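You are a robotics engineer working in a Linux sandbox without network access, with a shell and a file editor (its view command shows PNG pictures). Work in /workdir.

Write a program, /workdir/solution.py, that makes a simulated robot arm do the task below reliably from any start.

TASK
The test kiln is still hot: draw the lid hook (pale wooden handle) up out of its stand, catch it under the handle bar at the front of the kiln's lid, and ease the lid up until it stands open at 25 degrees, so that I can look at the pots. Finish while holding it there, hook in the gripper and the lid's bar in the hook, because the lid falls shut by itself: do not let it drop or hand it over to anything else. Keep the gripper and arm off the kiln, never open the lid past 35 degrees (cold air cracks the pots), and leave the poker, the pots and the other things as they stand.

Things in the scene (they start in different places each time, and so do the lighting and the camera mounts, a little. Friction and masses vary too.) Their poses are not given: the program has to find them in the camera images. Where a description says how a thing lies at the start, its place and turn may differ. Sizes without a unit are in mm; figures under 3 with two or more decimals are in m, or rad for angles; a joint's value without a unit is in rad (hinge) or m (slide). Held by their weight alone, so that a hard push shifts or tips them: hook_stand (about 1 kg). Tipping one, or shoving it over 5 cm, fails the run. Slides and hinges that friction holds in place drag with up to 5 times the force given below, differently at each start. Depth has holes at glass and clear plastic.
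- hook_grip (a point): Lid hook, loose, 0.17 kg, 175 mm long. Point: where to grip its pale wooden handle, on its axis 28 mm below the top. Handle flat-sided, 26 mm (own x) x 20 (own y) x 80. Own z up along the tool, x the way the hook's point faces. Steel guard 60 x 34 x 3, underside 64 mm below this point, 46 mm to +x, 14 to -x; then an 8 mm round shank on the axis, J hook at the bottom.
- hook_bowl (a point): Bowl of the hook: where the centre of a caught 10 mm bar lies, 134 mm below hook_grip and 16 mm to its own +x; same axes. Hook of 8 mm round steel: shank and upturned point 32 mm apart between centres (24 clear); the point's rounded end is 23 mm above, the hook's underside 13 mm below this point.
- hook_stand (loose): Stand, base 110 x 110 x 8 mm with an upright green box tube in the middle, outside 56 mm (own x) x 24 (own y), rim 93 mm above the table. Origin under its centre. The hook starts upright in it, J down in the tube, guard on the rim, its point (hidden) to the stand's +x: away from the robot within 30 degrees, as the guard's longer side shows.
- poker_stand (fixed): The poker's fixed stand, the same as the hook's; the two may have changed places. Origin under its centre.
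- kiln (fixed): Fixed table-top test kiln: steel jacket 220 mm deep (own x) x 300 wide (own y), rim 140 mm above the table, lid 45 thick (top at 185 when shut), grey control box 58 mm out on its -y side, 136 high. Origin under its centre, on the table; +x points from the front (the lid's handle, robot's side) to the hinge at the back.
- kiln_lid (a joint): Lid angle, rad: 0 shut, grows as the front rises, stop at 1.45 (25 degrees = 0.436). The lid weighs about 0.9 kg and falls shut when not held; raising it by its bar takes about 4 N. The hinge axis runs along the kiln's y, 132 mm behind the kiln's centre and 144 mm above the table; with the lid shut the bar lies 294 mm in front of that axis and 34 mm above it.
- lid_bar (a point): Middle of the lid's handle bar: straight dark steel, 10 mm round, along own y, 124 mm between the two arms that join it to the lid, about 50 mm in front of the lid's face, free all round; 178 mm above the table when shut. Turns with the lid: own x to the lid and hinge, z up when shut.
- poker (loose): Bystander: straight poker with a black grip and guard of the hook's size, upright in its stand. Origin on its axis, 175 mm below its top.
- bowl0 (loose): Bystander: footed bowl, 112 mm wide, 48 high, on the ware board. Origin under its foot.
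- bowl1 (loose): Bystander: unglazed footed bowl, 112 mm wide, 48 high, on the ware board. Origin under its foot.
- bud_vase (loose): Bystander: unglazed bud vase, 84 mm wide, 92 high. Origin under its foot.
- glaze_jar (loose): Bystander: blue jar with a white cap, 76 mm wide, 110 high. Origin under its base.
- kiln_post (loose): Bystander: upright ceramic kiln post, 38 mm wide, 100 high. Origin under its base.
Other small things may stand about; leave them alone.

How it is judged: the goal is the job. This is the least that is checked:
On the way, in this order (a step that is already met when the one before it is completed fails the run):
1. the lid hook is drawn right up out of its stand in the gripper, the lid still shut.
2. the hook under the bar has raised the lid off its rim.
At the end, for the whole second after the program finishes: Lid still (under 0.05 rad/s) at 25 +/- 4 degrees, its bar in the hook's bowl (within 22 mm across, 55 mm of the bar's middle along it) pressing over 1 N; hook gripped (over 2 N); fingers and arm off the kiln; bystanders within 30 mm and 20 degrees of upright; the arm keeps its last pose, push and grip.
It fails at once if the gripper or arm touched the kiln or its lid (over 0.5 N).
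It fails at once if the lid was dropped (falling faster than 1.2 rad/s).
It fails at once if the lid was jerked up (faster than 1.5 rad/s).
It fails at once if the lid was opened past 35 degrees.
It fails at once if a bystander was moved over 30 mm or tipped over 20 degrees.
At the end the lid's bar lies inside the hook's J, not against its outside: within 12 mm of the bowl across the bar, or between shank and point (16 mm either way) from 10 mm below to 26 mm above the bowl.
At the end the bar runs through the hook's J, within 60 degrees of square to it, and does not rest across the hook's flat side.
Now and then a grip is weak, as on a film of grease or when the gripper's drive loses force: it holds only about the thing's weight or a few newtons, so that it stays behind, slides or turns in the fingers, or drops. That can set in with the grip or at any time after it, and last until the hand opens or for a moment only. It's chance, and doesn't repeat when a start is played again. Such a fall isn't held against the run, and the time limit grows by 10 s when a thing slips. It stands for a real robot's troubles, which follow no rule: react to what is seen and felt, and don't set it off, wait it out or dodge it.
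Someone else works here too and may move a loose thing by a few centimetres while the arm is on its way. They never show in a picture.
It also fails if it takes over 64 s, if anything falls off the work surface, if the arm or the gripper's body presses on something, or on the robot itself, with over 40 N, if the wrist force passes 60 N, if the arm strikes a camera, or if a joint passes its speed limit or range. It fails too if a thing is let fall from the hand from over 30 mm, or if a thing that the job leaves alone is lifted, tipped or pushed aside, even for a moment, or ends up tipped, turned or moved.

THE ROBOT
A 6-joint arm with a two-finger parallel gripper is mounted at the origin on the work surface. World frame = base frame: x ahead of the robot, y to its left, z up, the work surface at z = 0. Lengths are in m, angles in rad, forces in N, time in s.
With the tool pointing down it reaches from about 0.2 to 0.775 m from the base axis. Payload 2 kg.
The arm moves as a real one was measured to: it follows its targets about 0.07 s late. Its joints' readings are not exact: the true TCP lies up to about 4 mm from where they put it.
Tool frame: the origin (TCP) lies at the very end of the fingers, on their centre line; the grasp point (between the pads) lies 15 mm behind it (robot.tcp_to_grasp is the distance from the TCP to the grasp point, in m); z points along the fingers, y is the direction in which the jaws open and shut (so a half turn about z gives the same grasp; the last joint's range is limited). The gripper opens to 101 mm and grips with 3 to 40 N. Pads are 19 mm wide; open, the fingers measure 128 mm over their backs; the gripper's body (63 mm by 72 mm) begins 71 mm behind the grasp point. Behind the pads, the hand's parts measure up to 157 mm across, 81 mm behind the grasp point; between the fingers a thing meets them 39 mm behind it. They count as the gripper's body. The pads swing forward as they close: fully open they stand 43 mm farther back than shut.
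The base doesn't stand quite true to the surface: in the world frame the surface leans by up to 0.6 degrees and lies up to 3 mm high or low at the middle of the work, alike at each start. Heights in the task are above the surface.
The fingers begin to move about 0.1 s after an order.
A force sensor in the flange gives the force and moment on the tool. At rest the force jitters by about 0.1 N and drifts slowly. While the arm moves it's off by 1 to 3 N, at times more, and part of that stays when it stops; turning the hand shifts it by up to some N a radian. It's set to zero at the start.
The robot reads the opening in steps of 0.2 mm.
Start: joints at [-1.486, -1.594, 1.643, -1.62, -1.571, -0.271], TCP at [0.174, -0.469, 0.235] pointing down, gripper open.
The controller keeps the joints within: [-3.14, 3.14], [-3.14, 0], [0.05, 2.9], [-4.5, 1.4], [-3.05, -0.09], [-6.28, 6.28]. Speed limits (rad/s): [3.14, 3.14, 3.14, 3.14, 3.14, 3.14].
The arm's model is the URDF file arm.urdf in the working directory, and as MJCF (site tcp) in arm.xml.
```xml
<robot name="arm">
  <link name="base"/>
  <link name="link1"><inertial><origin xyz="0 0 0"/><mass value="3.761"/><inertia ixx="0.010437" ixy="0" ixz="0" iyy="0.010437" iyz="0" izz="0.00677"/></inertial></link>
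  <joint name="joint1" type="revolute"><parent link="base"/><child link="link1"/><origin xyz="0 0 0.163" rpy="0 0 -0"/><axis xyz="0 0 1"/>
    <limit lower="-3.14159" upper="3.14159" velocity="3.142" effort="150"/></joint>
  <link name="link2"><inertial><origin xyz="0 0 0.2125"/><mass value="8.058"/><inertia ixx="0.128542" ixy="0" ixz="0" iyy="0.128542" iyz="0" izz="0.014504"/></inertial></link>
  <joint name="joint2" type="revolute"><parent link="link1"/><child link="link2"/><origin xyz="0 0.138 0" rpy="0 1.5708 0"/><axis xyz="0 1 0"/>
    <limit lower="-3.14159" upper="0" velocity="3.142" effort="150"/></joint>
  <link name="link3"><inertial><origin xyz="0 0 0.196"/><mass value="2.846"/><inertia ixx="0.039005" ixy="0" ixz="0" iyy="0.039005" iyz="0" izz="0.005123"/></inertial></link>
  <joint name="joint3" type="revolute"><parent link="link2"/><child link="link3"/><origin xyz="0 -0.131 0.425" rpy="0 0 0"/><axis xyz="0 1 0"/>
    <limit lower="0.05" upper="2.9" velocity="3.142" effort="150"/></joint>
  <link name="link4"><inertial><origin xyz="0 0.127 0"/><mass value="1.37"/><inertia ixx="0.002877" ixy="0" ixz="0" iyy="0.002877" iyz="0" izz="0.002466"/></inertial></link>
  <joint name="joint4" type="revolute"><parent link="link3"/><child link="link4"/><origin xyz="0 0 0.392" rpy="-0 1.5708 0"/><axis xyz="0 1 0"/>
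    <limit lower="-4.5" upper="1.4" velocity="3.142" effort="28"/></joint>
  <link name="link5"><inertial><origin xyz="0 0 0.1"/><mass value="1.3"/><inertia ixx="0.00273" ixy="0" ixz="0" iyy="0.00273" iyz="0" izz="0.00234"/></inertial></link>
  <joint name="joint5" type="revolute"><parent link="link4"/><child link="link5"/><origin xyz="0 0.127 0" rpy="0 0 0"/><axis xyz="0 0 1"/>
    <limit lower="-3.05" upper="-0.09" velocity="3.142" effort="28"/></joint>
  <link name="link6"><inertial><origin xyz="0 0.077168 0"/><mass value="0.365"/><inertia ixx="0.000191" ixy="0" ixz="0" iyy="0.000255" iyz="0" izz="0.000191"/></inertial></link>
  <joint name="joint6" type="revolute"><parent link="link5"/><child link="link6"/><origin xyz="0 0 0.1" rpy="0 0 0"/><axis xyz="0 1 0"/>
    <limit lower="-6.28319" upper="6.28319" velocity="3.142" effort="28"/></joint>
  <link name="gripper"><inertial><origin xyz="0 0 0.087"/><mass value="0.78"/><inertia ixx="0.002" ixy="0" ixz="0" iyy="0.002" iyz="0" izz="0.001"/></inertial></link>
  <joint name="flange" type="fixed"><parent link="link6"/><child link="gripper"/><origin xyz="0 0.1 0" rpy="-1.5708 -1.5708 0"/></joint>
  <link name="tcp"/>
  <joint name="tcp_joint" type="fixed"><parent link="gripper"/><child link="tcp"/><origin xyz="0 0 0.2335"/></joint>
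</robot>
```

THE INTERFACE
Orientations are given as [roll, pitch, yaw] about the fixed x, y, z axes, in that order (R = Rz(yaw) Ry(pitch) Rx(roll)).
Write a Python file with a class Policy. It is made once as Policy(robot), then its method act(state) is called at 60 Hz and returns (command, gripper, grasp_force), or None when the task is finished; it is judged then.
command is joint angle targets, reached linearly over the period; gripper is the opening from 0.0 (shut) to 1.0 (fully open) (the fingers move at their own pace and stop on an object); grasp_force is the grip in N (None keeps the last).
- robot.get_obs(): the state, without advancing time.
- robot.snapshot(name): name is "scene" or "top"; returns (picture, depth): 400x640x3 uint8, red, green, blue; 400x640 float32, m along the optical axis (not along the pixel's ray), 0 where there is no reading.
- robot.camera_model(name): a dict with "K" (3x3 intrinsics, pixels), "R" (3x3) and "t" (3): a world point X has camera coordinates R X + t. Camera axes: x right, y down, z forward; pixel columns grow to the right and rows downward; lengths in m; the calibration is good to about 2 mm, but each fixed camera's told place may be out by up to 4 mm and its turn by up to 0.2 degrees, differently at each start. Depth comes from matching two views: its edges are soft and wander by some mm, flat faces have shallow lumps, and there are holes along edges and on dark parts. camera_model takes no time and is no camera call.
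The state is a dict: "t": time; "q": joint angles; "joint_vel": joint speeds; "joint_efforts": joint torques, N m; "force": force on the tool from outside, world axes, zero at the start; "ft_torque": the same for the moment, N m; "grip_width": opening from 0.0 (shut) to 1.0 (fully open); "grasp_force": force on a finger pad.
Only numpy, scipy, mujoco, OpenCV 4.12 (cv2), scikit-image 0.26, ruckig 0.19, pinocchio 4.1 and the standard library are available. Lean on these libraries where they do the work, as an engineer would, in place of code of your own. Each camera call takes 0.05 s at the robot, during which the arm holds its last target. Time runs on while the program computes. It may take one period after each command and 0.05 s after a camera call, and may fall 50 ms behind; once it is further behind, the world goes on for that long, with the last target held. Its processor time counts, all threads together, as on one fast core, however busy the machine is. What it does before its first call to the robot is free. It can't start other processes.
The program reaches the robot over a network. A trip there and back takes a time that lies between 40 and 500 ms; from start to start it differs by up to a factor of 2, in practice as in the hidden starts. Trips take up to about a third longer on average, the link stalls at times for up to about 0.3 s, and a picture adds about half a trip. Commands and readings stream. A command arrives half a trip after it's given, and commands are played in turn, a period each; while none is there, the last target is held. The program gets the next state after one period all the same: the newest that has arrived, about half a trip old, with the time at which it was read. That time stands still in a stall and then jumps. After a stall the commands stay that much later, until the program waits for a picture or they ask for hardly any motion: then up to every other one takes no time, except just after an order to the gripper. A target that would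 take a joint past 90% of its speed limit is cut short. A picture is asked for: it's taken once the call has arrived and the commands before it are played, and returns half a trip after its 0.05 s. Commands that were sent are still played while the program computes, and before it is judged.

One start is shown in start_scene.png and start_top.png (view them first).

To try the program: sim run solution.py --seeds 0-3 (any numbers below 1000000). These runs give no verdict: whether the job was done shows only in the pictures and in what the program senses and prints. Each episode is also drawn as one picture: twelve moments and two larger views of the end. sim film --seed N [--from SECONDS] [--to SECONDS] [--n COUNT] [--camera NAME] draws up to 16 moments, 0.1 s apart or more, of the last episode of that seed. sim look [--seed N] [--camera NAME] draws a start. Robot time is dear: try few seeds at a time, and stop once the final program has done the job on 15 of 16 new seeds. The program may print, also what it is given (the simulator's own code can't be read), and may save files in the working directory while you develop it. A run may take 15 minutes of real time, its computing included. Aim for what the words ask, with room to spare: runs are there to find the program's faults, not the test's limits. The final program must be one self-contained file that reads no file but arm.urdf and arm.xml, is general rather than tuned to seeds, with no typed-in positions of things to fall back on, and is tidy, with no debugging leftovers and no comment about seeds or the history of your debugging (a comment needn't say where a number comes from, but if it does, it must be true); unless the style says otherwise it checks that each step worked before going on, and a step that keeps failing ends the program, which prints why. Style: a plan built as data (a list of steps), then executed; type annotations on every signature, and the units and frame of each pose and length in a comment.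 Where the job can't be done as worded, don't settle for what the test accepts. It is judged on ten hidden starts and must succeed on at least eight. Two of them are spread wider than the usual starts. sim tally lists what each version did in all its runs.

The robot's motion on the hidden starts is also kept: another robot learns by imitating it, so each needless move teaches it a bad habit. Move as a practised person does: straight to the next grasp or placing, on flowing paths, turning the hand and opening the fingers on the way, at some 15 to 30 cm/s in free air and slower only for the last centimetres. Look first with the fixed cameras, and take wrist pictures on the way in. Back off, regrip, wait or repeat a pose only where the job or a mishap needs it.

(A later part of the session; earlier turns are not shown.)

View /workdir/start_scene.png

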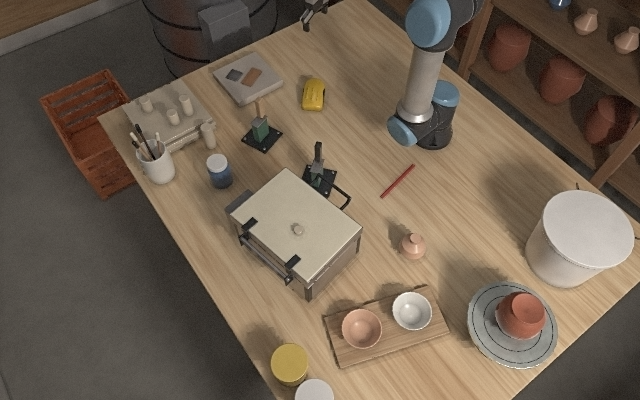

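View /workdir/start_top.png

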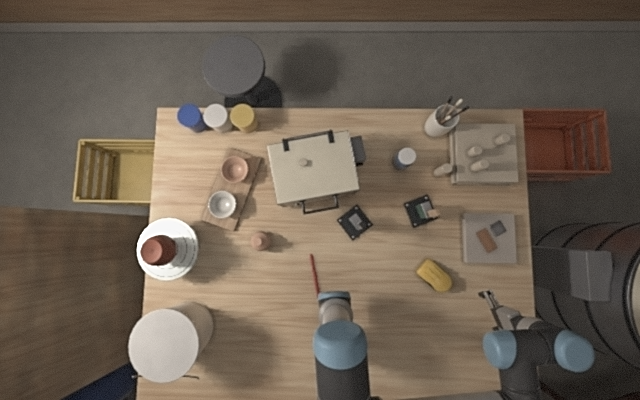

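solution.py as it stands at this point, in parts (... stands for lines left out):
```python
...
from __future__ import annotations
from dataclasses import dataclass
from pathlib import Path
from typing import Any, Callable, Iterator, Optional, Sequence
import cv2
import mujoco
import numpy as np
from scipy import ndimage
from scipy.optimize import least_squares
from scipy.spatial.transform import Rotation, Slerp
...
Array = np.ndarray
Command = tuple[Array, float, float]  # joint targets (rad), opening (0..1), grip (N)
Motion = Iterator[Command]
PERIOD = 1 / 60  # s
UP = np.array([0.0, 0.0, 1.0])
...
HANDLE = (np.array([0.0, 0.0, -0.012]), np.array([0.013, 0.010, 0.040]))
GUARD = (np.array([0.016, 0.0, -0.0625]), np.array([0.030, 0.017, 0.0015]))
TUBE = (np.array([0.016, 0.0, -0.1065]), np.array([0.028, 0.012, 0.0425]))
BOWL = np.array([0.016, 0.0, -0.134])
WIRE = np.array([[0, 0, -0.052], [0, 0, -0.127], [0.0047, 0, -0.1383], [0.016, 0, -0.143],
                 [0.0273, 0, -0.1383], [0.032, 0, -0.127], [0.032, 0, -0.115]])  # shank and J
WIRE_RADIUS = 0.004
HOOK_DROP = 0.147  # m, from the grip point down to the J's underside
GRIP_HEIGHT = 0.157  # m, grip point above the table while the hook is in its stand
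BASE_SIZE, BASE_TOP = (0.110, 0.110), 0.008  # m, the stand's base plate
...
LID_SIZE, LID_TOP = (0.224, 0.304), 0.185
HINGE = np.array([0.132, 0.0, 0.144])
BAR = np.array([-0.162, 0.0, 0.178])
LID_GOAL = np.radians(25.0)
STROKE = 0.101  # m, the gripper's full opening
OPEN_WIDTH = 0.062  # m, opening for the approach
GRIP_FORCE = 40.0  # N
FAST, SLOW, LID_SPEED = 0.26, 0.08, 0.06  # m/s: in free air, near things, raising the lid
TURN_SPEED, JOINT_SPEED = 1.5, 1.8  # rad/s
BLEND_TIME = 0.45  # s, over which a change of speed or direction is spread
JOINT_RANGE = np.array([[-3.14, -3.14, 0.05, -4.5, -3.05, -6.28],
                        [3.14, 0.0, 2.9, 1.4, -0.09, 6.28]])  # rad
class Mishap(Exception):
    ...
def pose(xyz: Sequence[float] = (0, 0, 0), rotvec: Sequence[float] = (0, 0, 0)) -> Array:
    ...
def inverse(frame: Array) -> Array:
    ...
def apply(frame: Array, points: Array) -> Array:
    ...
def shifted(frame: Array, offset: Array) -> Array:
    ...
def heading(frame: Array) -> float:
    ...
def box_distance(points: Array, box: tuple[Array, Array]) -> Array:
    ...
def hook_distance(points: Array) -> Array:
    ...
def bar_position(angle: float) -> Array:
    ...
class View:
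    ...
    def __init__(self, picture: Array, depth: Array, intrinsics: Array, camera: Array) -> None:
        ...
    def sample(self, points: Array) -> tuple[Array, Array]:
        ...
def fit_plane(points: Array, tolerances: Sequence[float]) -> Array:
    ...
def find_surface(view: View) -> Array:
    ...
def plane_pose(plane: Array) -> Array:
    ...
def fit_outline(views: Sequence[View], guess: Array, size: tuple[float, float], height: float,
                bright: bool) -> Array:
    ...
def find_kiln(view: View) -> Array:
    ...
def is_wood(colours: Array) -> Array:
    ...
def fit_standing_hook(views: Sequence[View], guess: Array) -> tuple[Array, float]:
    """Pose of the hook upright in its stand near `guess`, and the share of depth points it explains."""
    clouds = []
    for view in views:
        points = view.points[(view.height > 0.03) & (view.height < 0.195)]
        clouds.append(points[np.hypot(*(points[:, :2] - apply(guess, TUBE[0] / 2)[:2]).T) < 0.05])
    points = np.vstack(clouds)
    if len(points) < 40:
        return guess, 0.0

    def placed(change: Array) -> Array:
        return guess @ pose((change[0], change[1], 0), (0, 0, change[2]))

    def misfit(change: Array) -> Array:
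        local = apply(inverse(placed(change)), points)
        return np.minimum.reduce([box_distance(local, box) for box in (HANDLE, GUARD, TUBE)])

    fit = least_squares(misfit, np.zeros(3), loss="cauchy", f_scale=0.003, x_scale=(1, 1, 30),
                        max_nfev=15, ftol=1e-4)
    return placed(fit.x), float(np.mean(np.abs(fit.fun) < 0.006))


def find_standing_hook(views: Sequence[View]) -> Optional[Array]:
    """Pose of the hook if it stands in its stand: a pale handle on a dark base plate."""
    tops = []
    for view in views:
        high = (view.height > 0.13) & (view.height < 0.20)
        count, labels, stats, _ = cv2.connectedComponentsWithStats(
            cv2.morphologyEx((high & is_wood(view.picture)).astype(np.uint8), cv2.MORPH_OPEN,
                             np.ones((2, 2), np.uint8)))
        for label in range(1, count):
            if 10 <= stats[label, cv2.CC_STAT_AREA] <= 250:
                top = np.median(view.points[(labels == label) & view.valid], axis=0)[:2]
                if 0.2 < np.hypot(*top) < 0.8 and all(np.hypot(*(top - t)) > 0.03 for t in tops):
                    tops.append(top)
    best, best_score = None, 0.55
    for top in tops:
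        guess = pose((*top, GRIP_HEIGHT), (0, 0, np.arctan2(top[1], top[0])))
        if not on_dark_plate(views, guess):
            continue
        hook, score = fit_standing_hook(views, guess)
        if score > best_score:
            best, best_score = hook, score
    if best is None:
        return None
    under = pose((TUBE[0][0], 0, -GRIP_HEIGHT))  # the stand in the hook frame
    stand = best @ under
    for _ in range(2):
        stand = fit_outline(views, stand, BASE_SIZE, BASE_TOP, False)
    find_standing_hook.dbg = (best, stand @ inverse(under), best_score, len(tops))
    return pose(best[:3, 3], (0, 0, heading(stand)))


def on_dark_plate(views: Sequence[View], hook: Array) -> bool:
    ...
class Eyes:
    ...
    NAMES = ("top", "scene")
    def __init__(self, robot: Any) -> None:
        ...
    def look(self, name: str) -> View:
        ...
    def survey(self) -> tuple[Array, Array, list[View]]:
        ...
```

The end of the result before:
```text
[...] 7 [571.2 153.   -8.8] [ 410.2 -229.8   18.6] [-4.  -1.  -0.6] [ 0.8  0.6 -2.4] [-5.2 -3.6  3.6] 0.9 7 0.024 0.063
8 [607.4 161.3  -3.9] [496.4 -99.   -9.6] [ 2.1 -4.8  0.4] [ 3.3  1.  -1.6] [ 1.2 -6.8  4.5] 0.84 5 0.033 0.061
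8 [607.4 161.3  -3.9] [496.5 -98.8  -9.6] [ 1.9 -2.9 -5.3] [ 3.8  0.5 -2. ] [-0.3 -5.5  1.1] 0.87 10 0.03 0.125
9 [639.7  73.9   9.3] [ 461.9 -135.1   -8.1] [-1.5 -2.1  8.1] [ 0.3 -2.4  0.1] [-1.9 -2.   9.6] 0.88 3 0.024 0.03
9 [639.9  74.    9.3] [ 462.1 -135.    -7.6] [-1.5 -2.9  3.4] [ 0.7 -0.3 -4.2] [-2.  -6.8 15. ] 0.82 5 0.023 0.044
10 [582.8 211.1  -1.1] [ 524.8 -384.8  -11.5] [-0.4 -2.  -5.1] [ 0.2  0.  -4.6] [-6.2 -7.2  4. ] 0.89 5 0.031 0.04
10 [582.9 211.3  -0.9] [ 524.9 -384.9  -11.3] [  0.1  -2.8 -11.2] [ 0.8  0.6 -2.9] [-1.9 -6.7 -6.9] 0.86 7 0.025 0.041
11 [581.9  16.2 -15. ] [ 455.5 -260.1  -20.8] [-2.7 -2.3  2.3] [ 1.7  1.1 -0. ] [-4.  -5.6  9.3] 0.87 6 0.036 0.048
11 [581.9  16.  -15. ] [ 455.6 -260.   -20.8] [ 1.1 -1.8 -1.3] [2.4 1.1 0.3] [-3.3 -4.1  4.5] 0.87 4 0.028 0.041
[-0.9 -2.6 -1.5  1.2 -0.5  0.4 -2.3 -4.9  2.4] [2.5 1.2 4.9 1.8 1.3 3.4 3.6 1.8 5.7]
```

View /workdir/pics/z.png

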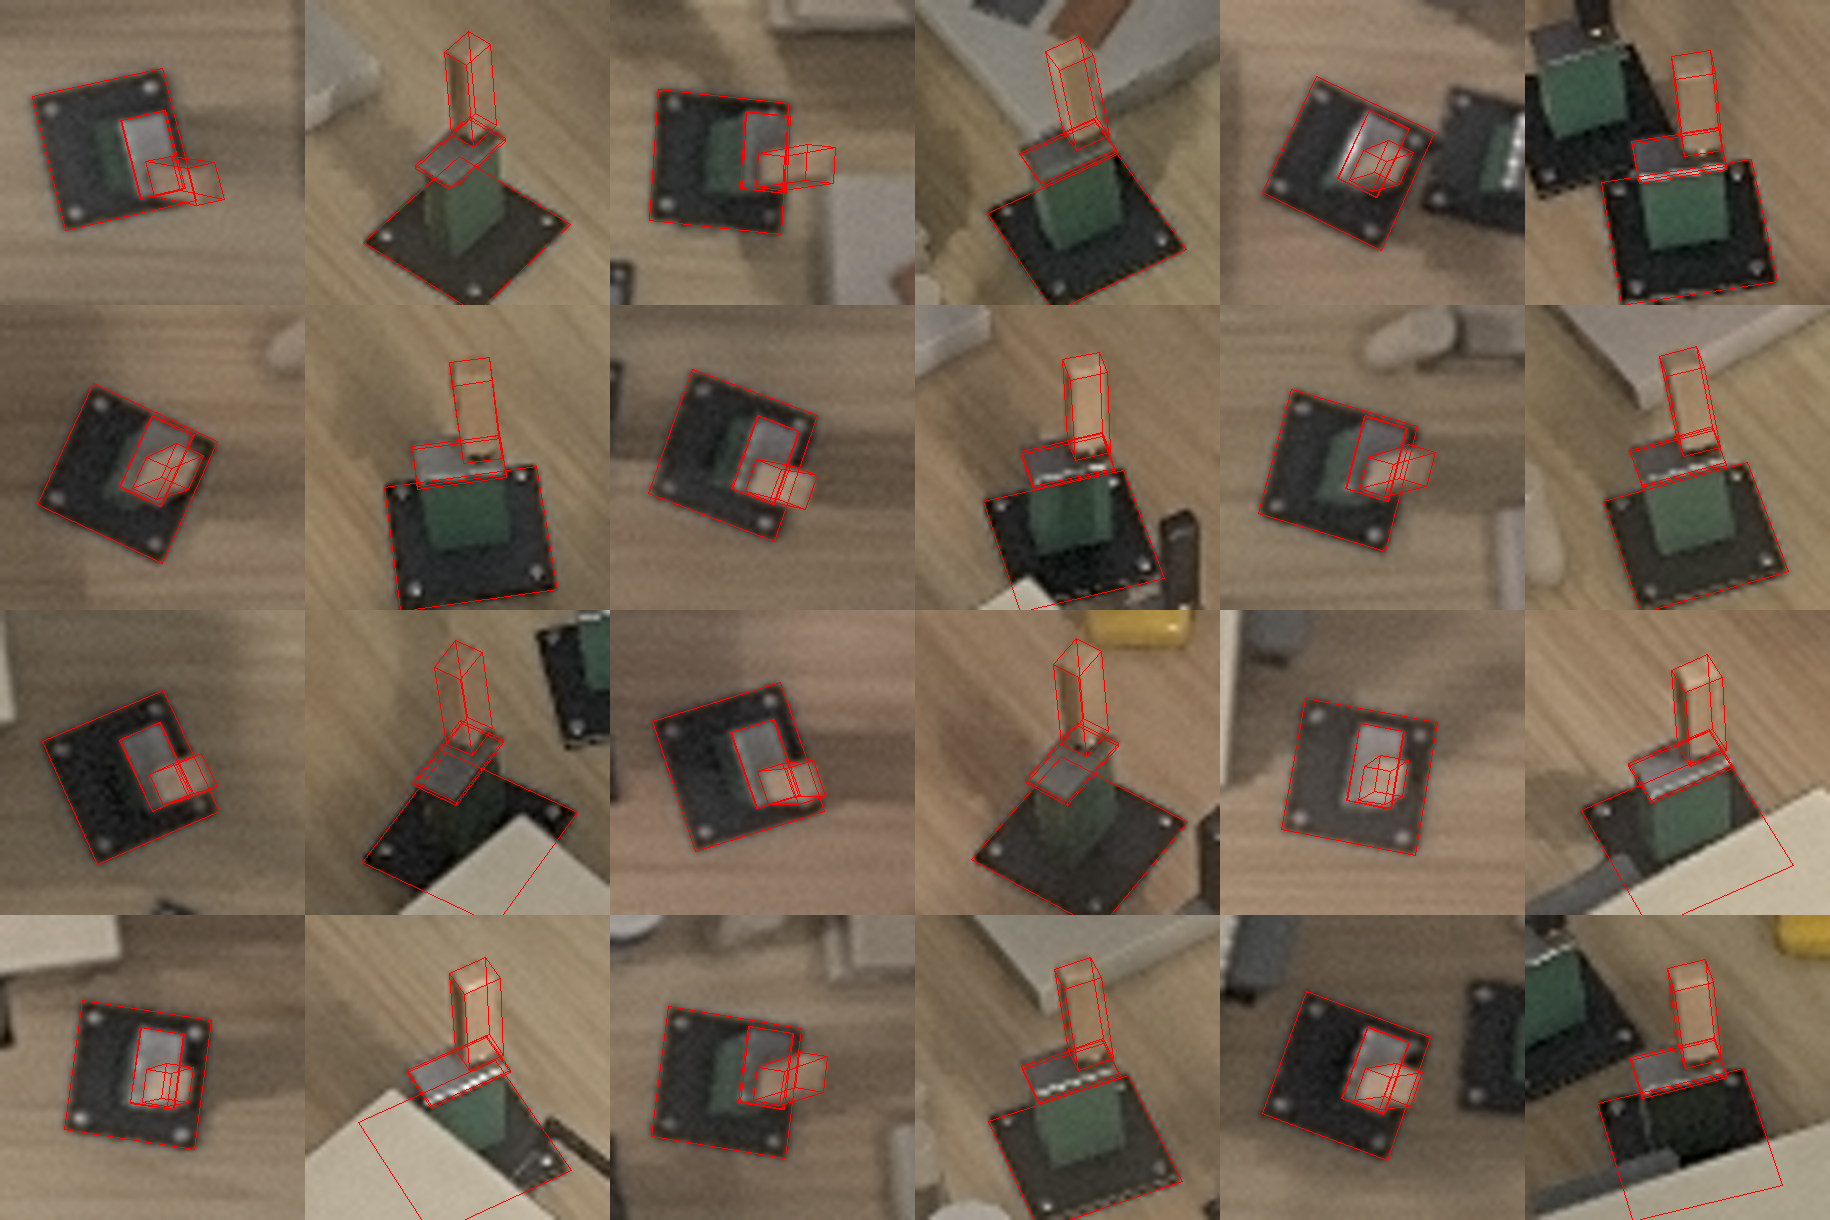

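```bash
cd /workdir; python3 - <<'E'
s=open('solution.py').read()
s=s.replace('''    find_standing_hook.dbg = (best, stand @ inverse(under), best_score, len(tops))
    return pose(best[:3, 3], (0, 0, heading(stand)))
''','''    sharp = stand @ inverse(under)
    return sharp if np.linalg.norm(sharp[:3, 3] - best[:3, 3]) < 0.016 else best
''')
s=s.replace('''    fit = least_squares(misfit, np.zeros(3), loss''','''    start = min((np.array([0, 0, turn]) for turn in np.radians(np.arange(-75, 90, 15))),
                key=lambda change: np.abs(misfit(change)).clip(0, 0.008).sum())
    fit = least_squares(misfit, start, loss''')
s+='''

# ---------------------------------------------------------------- motion

@dataclass(frozen=True)
class Leg:
    """A straight stretch of a path."""
    goal: Array  # tool pose
    speed: float  # m/s


class Arm:
    """Kinematics in the table frame, and smooth joint paths."""

    def __init__(self) -> None:
        here = Path(__file__).with_name("arm.xml")
        self.model = mujoco.MjModel.from_xml_path(str(here if here.exists() else "arm.xml"))
        self.data = mujoco.MjData(self.model)
        self.base = np.eye(4)  # pose of the robot's base

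    def tool(self, joints: Array) -> Array:
        """Tool pose at these joint angles (rad)."""
        self.data.qpos[:] = joints
        mujoco.mj_kinematics(self.model, self.data)
        out = np.eye(4)
        out[:3, :3], out[:3, 3] = self.data.site_xmat[0].reshape(3, 3), self.data.site_xpos[0]
        return self.base @ out

    def solve(self, goal: Array, joints: Array) -> Array:
        """Joint angles (rad) near `joints` that put the tool at `goal`."""
        jacobian = np.zeros((6, 6))
        for _ in range(30):
            now = self.tool(joints)
            error = np.array([goal[:3, 3] - now[:3, 3],
                              cv2.Rodrigues(goal[:3, :3] @ now[:3, :3].T)[0].ravel()])
            error = (error @ self.base[:3, :3]).ravel()  # base frame
            if np.abs(error).max() < 5e-5:
                if (joints < JOINT_RANGE[0] + 0.03).any() or (joints > JOINT_RANGE[1] - 0.03).any():
                    break
                return joints
            mujoco.mj_comPos(self.model, self.data)
            mujoco.mj_jacSite(self.model, self.data, jacobian[:3], jacobian[3:], 0)
            step = np.linalg.solve(jacobian.T @ jacobian + 1e-5 * np.eye(6), jacobian.T @ error)
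            joints = joints + step * min(1.0, 0.4 / np.abs(step).max())
        raise Mishap(f"the tool cannot reach {np.round(goal[:3, 3], 3)} m")

    def path(self, joints: Array, legs: Sequence[Leg]) -> Array:
        """Joint targets (rad), one per period, along the legs with corners and ends eased."""
        knots, times, start = [joints], [0.0], self.tool(joints)
        for leg in legs:
            shift = leg.goal[:3, 3] - start[:3, 3]
            turn = Rotation.from_matrix(start[:3, :3].T @ leg.goal[:3, :3]).as_rotvec()
            length, angle = np.linalg.norm(shift), np.linalg.norm(turn)
            count = 1 + int(max(length / 0.02, angle / 0.12))
            pace = max(length / leg.speed, angle / TURN_SPEED, 1e-3) / count
            for share in np.arange(1, count + 1) / count:
                knots.append(self.solve(shifted(start @ pose(rotvec=share * turn), share * shift),
                                        knots[-1]))
                times.append(times[-1] + max(pace, np.abs(knots[-1] - knots[-2]).max() / JOINT_SPEED))
            start = leg.goal
        window = np.hanning(round(BLEND_TIME / PERIOD))
        ticks = np.arange(-BLEND_TIME / 2, times[-1] + BLEND_TIME / 2 + PERIOD, PERIOD)
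        targets = np.transpose([np.interp(ticks, times, column) for column in np.transpose(knots)])
        return ndimage.convolve1d(targets, window / window.sum(), axis=0, mode="nearest")


class Policy:
    def __init__(self, robot: Any) -> None:
        self.robot = robot
        self.arm, self.eyes = Arm(), Eyes(robot)
        self.run = None
        self.opening = 1.0

    def act(self, state):
        self.state = state
        if self.run is None:
            self.q = np.array(state["q"]); self.run = self.main()
        return next(self.run, None)

    def move(self, legs):
        for q in self.arm.path(self.q, legs):
            self.q = q
            yield q, self.opening, GRIP_FORCE

    def wait(self, t):
        for _ in range(round(t / PERIOD)):
            yield self.q, self.opening, GRIP_FORCE

    def main(self):
        table, kiln, views = self.eyes.survey()
        self.kiln = kiln
        self.arm.base = inverse(table)
        hook = find_standing_hook(views)
        now = self.arm.tool(self.q)
        grips = []
        for s in (1, -1):
            g = np.eye(4); g[:3, :3] = np.array([[0, s, 0], [s, 0, 0], [0, 0, -1]]).T; g[2, 3] = -0.018
            grips.append(g)
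        g = max(grips, key=lambda g: np.trace((hook @ g)[:3, :3].T @ now[:3, :3]))
        self.opening = OPEN_WIDTH / STROKE
        print('hook', hook[:3, 3], heading(hook))
        yield from self.move([Leg(shifted(hook @ g, 0.075 * UP), FAST)])
        views = [self.eyes.look(n) for n in Eyes.NAMES]
        hook = find_standing_hook(views)
        print('hook', hook[:3, 3], heading(hook))
        yield from self.move([Leg(shifted(hook @ g, 0.06 * UP), 0.15), Leg(hook @ g, 0.12)])
        self.opening = 0.0
        yield from self.wait(0.9)
        at = lambda p: kiln @ pose(p - BOWL) @ g
        front = BAR + [-0.04, 0, -0.04]
        yield from self.move([Leg(shifted(hook @ g, 0.03 * UP), 0.12), Leg(shifted(hook @ g, 0.215 * UP), FAST),
                              Leg(at(front + 0.10 * UP), FAST), Leg(at(front), 0.18)])
        views = [self.eyes.look(n) for n in Eyes.NAMES]
        legs = [Leg(at(BAR + [0.002, 0, -0.04]), SLOW), Leg(at(BAR + [0.002, 0, -0.012]), SLOW)]
        legs += [Leg(at(bar_position(a)), LID_SPEED) for a in np.linspace(0, LID_GOAL, 8)]
        yield from self.move(legs)
        views = [self.eyes.look(n) for n in Eyes.NAMES]
        yield from self.wait(0.5)
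'''
open('solution.py','w').write(s)
E
cat > mkdev.py <<'E'
import sys
s=open('solution.py').read()
s+='''

import pickle,os,time
_P=Policy
class _R:
    def __init__(s,r,log): s.r=r;s.log=log;s.tcp_to_grasp=r.tcp_to_grasp
    def snapshot(s,n):
        x=s.r.snapshot(n); s.log['shots'].append((n,x,s.r.get_obs())); return x
    def camera_model(s,n):
        m=s.r.camera_model(n); s.log[n+'_m']=m; return m
    def get_obs(s): return s.r.get_obs()
class Policy(_P):
    def __init__(s,r):
        s.log={'shots':[],'st':[],'cmd':[]}
        s.fn='/workdir/logs/%03d.pkl'%len(os.listdir('/workdir/logs')); print(s.fn)
        pickle.dump({},open(s.fn,'wb'))
        super().__init__(_R(r,s.log))
    def act(s,st):
        try: c=super().act(st)
        except Exception:
            pickle.dump(s.log,open(s.fn,'wb')); raise
        c=s.inject(st,c)
        s.log['st'].append(st); s.log['cmd'].append(c)
        if c is None: pickle.dump(s.log,open(s.fn,'wb'))
        return c
    def inject(s,st,c): return c
'''
if len(sys.argv)>1: s+=open(sys.argv[1]).read()
open('dev.py','w').write(s)
E
mkdir -p logs; python3 mkdev.py; sim run dev.py --seeds 0-2; ls pics
```

```text
seed 0: ran (14.25 s)
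  peaks (forces smoothed over 0.04 s; joint_speed as a share of its limit): {'wrist_N': 6.25, 'joint_speed': 0.29}
  printed:
    /workdir/logs/002.pkl
    hook [ 0.32271655 -0.36012352  0.157     ] 0.22699092175087385
    hook [ 0.32267078 -0.36019076  0.157     ] 0.22639987617417445
seed 1: ran (15.31 s, 0.16 s of it while the program computed)
  peaks (forces smoothed over 0.04 s; joint_speed as a share of its limit): {'wrist_N': 6.06, 'joint_speed': 0.29}
  printed:
    /workdir/logs/000.pkl
    hook [ 0.49954033 -0.43074734  0.157     ] -0.09185256370595712
    hook [ 0.49955313 -0.4307592   0.157     ] -0.08725525721543975
seed 2: ran (15.8 s, 0.18 s of it while the program computed)
  peaks (forces smoothed over 0.04 s; joint_speed as a share of its limit): {'wrist_N': 5.77, 'joint_speed': 0.33}
  printed:
    /workdir/logs/001.pkl
    hook [ 0.51234241 -0.24046855  0.157     ] -0.4450381585264659
    hook [ 0.51248569 -0.24004324  0.157     ] -0.4442663805847342
seed 0 drawn, picture: /workdir/pics/film_15_0.png
seed 1 drawn, picture: /workdir/pics/film_15_1.png
seed 2 drawn, picture: /workdir/pics/film_15_2.png
3 run
all_scene.png
all_top.png
film_15_0.png
film_15_1.png
film_15_2.png
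z.png
z2.png
```

View /workdir/pics/film_15_0.png

```bash
cd /workdir; python3 -c "import matplotlib" ; cat > plot.py <<'E'
import pickle,sys,numpy as np,cv2
from solution import Arm
A=Arm()
def panel(t,ys,lo,hi,title,W=950,H=200):
    im=np.full((H,W,3),255,np.uint8);T=max(t)
    for v in np.linspace(lo,hi,5)[1:-1]:
        y=int((hi-v)/(hi-lo)*H);cv2.line(im,(0,y),(W,y),(220,220,220));cv2.putText(im,'%.3g'%v,(0,y),0,.4,(0,0,0))
    for s in range(int(T)+1): cv2.line(im,(int(s/T*W),0),(int(s/T*W),H),(230,230,230));cv2.putText(im,str(s),(int(s/T*W),H-3),0,.35,(0,0,0))
    for y,c in zip(ys,[(0,0,255),(0,160,0),(255,0,0),(0,0,0)]):
        cv2.polylines(im,[np.c_[t/T*W,(hi-np.clip(y,lo,hi))/(hi-lo)*H].astype(np.int32)],False,c)
    cv2.putText(im,title,(60,14),0,.5,(0,0,0));cv2.rectangle(im,(0,0),(W-1,H-1),0);return im
cols=[]
for f in sys.argv[1:]:
    L=pickle.load(open(f'logs/{f}.pkl','rb'));S=L['st'];g=lambda k:np.array([s[k] for s in S]);t=g('t')
    P=np.array([A.tool(q)[:3,3] for q in g('q')])
    cols.append(np.vstack([panel(t,P.T,-.5,.7,f+' tcp'),panel(t,g('force').T,-8,8,'force'),panel(t,g('ft_torque').T,-1,1,'torque'),panel(t,[g('grip_width')*101,g('grasp_force')],0,100,'width, grip')]))
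while len(cols)%2: cols.append(cols[0]*0)
cv2.imwrite('pics/plot.png',np.vstack([np.hstack(cols[i:i+2]) for i in range(0,len(cols),2)]))
E
python3 plot.py 000 001 002
python3 - <<'E'
import pickle,cv2,numpy as np
rows=[]
for f in ('000','001','002'):
    L=pickle.load(open(f'/workdir/logs/{f}.pkl','rb'))
    r=[]
    for n,(im,d),st in L['shots'][2:]:
        r.append(cv2.resize((im[100:320,260:480] if n=='top' else im[40:260,200:420])[:,:,::-1],None,fx=1.5,fy=1.5,interpolation=cv2.INTER_CUBIC))
    rows.append(np.hstack(r)); print([round(s['grip_width']*101,1) for s in L['st'][400::40]])
cv2.imwrite('/workdir/pics/z.png',np.vstack(rows))
E
```

View /workdir/pics/plot.png

View /workdir/pics/z.png

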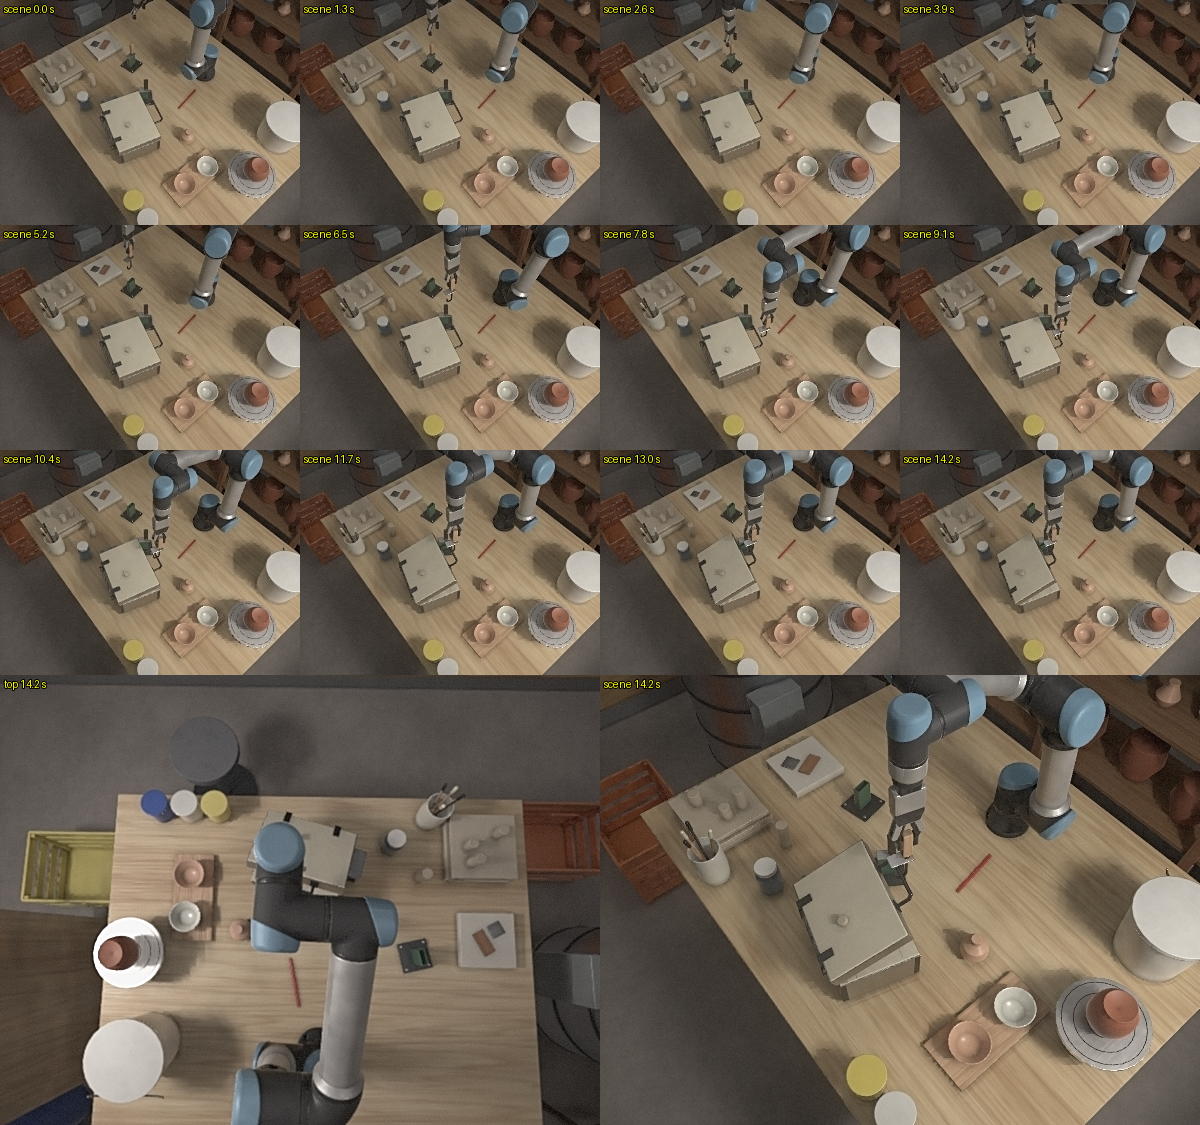

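```text
[25.2, 25.2, 25.2, 25.2, 25.2, 25.2, 25.2, 25.2]
[25.2, 25.2, 25.2, 25.2, 25.2, 25.2, 25.2, 25.2, 25.2]
[25.2, 25.2, 25.2, 25.2, 25.2, 25.2, 25.2]
Traceback (most recent call last):
  File "<string>", line 1, in <module>
    import matplotlib
ModuleNotFoundError: No module named 'matplotlib'
```

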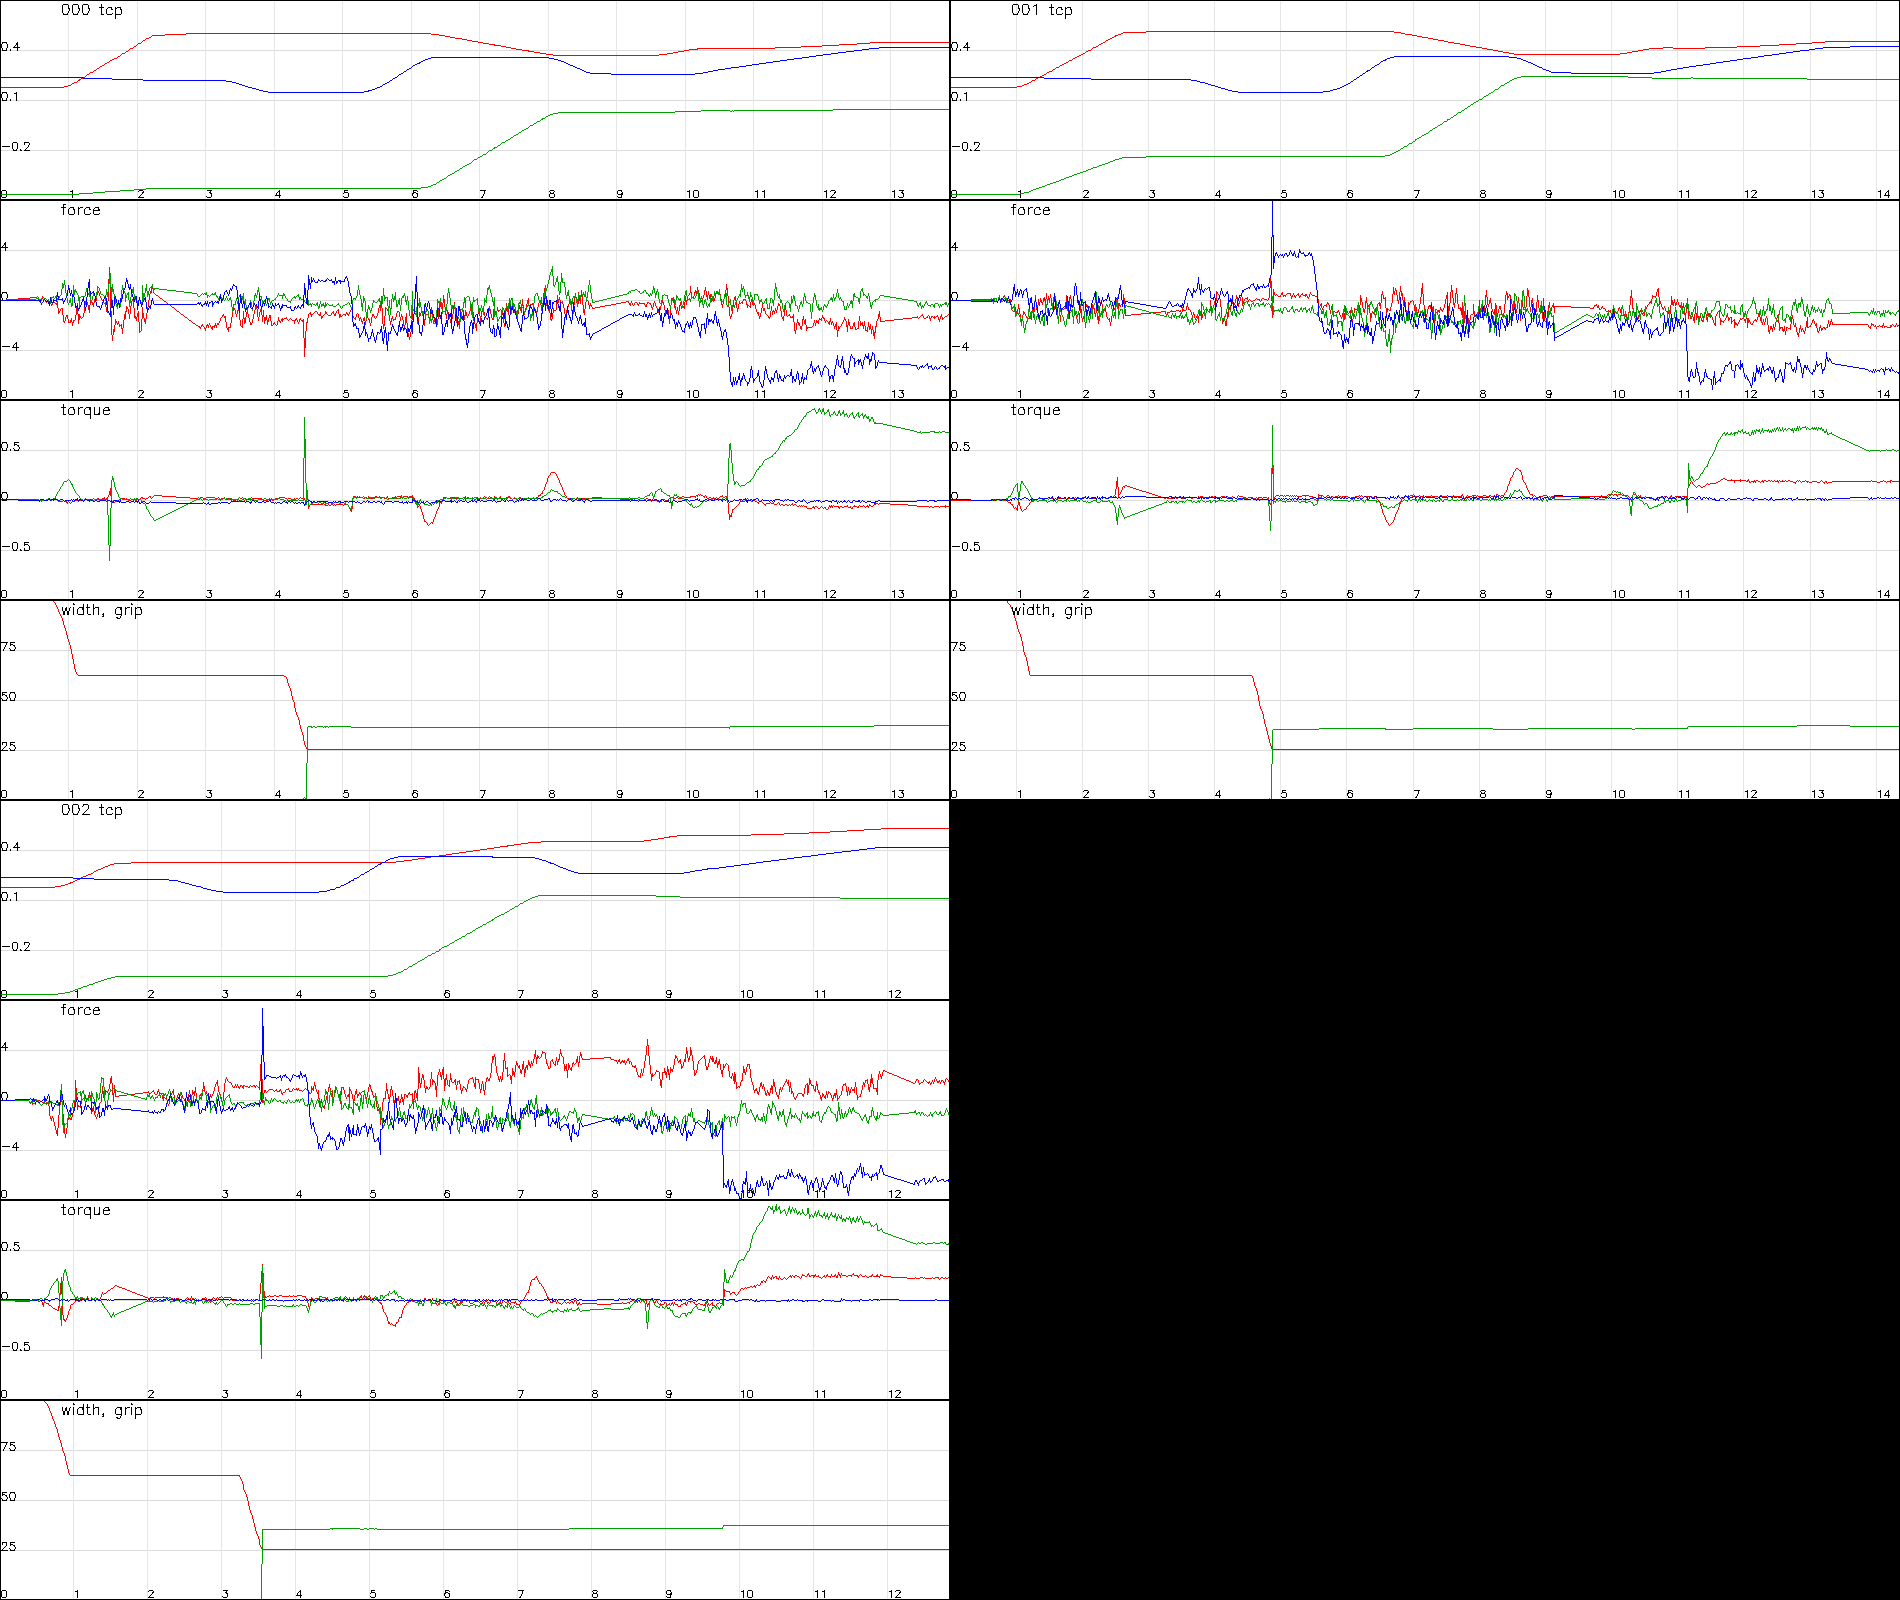

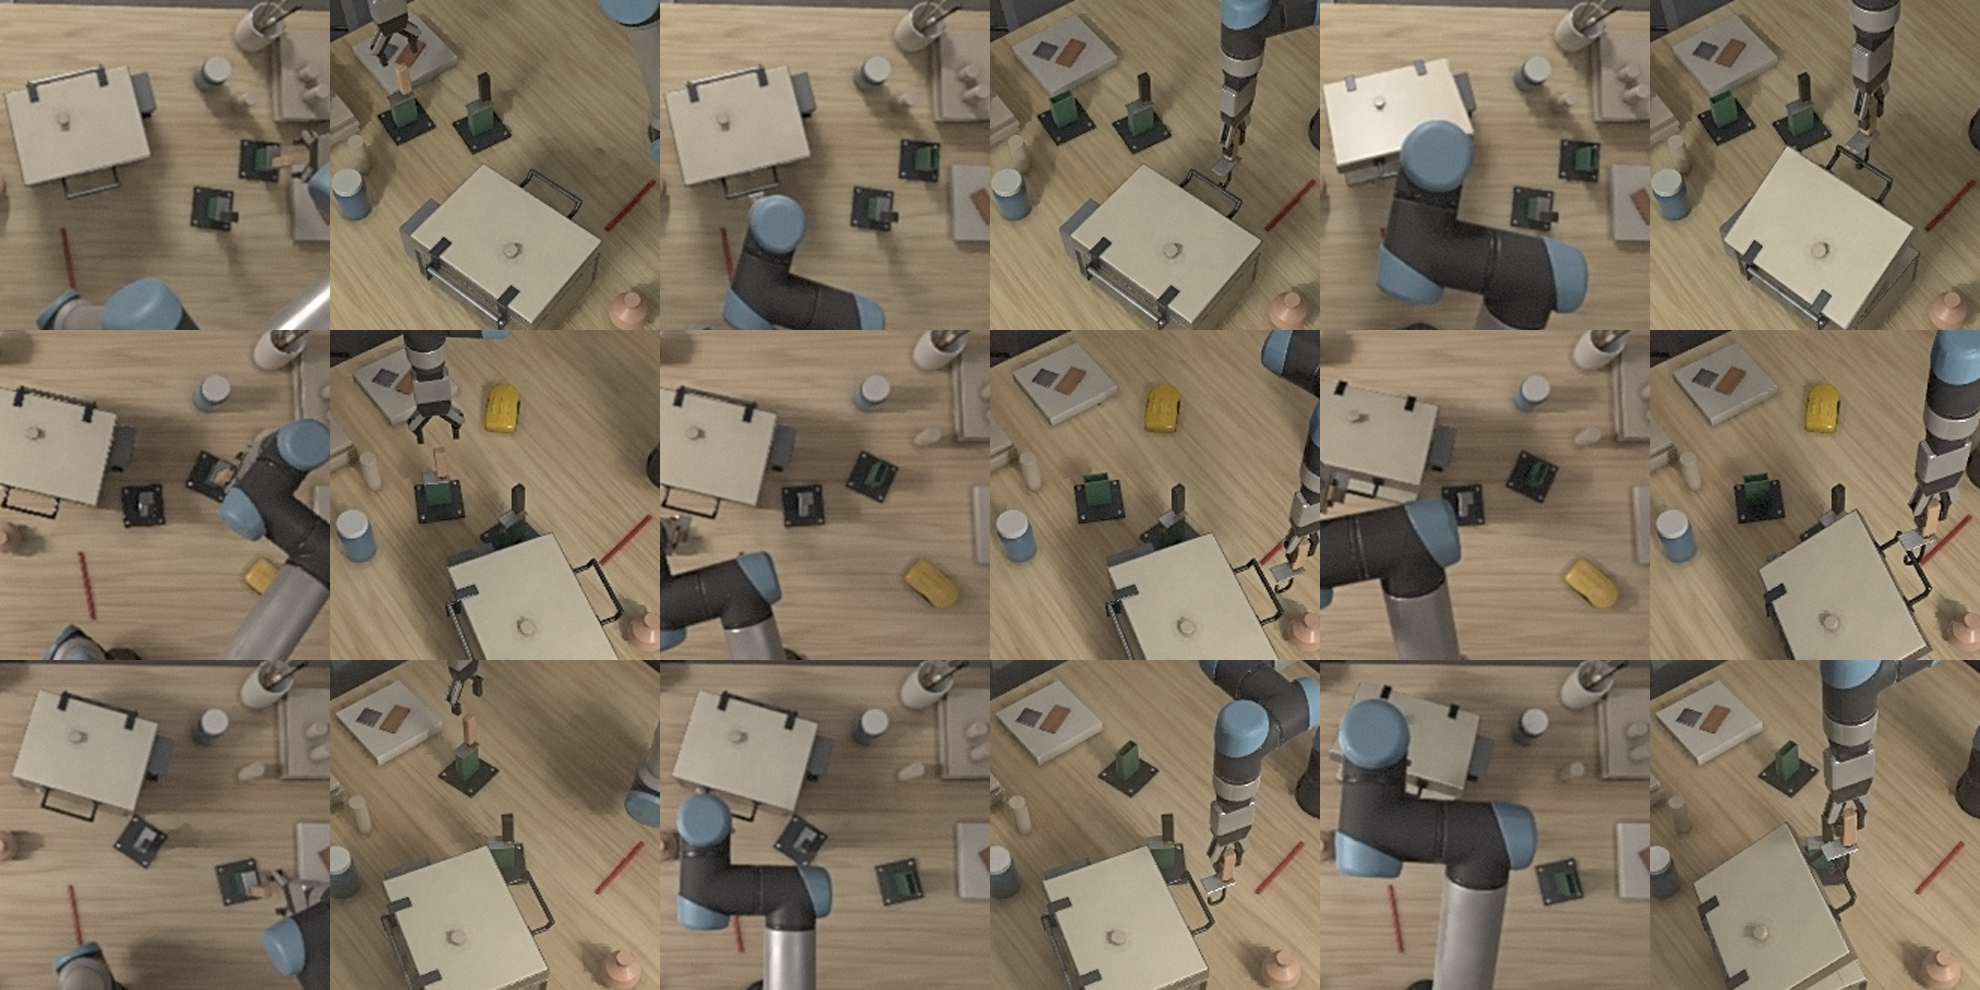

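```bash
cd /workdir; python3 - <<'E'
s=open('mkdev.py').read()
s=s.replace("""        s.fn='/workdir/logs/%03d.pkl'%len(os.listdir('/workdir/logs')); print(s.fn)
        pickle.dump({},open(s.fn,'wb'))
""","""        for n in range(1000):
            s.fn='/workdir/logs/%03d.pkl'%n
            try: open(s.fn,'x').close(); break
            except FileExistsError: pass
        print(s.fn)
""")
open('mkdev.py','w').write(s)
E
python3 mkdev.py; sim run dev.py --seeds 3-10 | grep -v drawn; python3 - <<'E'
import pickle,numpy as np,glob
for f in sorted(glob.glob('/workdir/logs/*'))[3:]:
    S=pickle.load(open(f,'rb'))['st'];print(f,round(S[-1]['grip_width']*101,1),round(S[-1]['grasp_force'],1),S[-1]['force'].round(1),S[-1]['ft_torque'].round(2),'min grip',round(min(s['grasp_force'] for s in S if s['grip_width']<.255),1))
E
```

```text
seed 3: ran (14.0 s, 0.05 s of it while the program computed)
  peaks (forces smoothed over 0.04 s; joint_speed as a share of its limit): {'wrist_N': 6.4, 'joint_speed': 0.41}
  printed:
    /workdir/logs/004.pkl
    hook [ 0.35449505 -0.30602991  0.157     ] -0.34110379883178044
    hook [ 0.35439801 -0.30653568  0.157     ] -0.338917936388592
seed 4: ran (15.94 s, 0.07 s of it while the program computed)
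  peaks (forces smoothed over 0.04 s; joint_speed as a share of its limit): {'wrist_N': 5.55, 'joint_speed': 0.32}
  printed:
    /workdir/logs/003.pkl
    hook [ 0.51861221 -0.38414892  0.157     ] -0.3238625012206805
    hook [ 0.51857078 -0.38412921  0.157     ] -0.3197906601278929
seed 5: ran (15.28 s, 0.18 s of it while the program computed)
  peaks (forces smoothed over 0.04 s; joint_speed as a share of its limit): {'wrist_N': 6.13, 'joint_speed': 0.34}
  printed:
    /workdir/logs/005.pkl
    hook [ 0.49268244 -0.21146717  0.157     ] -0.4500065772099418
    hook [ 0.49257446 -0.21171801  0.157     ] -0.45334455721467853
seed 6: ran (15.37 s, 0.19 s of it while the program computed)
  peaks (forces smoothed over 0.04 s; joint_speed as a share of its limit): {'wrist_N': 6.09, 'joint_speed': 0.28}
  printed:
    /workdir/logs/006.pkl
    hook [ 0.49638153 -0.09926017  0.157     ] -0.1651415280238833
    hook [ 0.49653034 -0.09979652  0.157     ] -0.17422896017774375
seed 7: ran (15.18 s, 0.19 s of it while the program computed)
  peaks (forces smoothed over 0.04 s; joint_speed as a share of its limit): {'wrist_N': 6.61, 'joint_speed': 0.32}
  printed:
    /workdir/logs/007.pkl
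    hook [ 0.41021168 -0.22971926  0.157     ] 0.3243848307893466
    hook [ 0.41035804 -0.22974726  0.157     ] 0.3232353652874013
seed 8: ran (14.28 s, 0.07 s of it while the program computed)
  peaks (forces smoothed over 0.04 s; joint_speed as a share of its limit): {'wrist_N': 6.51, 'joint_speed': 0.28}
  printed:
    /workdir/logs/008.pkl
    hook [ 0.46210856 -0.13495959  0.157     ] -0.12635472019887833
    hook [ 0.46259598 -0.1348309   0.157     ] -0.1236199208376732
seed 9: ran (14.35 s, 0.12 s of it while the program computed)
  peaks (forces smoothed over 0.04 s; joint_speed as a share of its limit): {'wrist_N': 5.93, 'joint_speed': 0.24}
  printed:
    /workdir/logs/009.pkl
    hook [ 0.51031396 -0.22893851  0.157     ] 0.4203098534365086
    hook [ 0.51034351 -0.22915974  0.157     ] 0.42031605379418785
seed 10: ran (16.27 s, 0.14 s of it while the program computed)
  peaks (forces smoothed over 0.04 s; joint_speed as a share of its limit): {'wrist_N': 6.89, 'joint_speed': 0.29}
  printed:
    /workdir/logs/010.pkl
    hook [ 0.52482399 -0.38491357  0.157     ] -0.19813495802026615
    hook [ 0.52470831 -0.38490731  0.157     ] -0.1981857076338436
8 run
/workdir/logs/003.pkl 25.2 36.9 [-0.9  3.2 -4.8] [ 0.28  0.51 -0.02] min grip 35.0
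/workdir/logs/004.pkl 25.2 37.3 [-1.6 -1.  -7. ] [-0.04  0.6  -0.01] min grip 20.2
/workdir/logs/005.pkl 25.2 36.8 [-0.3 -0.6 -6.1] [ 0.09  0.72 -0.05] min grip 34.9
/workdir/logs/006.pkl 25.2 37.3 [-0.8 -1.2 -6.1] [0.   0.6  0.01] min grip 20.4
/workdir/logs/007.pkl 25.2 37.1 [-1.  -0.5 -5. ] [ 0.08  0.39 -0.01] min grip 20.3
/workdir/logs/008.pkl 25.2 37.0 [-2.6  0.5 -5.7] [-0.14  0.67  0.01] min grip 20.5
/workdir/logs/009.pkl 25.2 37.2 [-1.7 -1.2 -6.4] [-0.07  0.6  -0.02] min grip 34.9
/workdir/logs/010.pkl 25.2 36.9 [ 0.   0.5 -6. ] [ 0.07  0.1  -0.02] min grip 34.8
```

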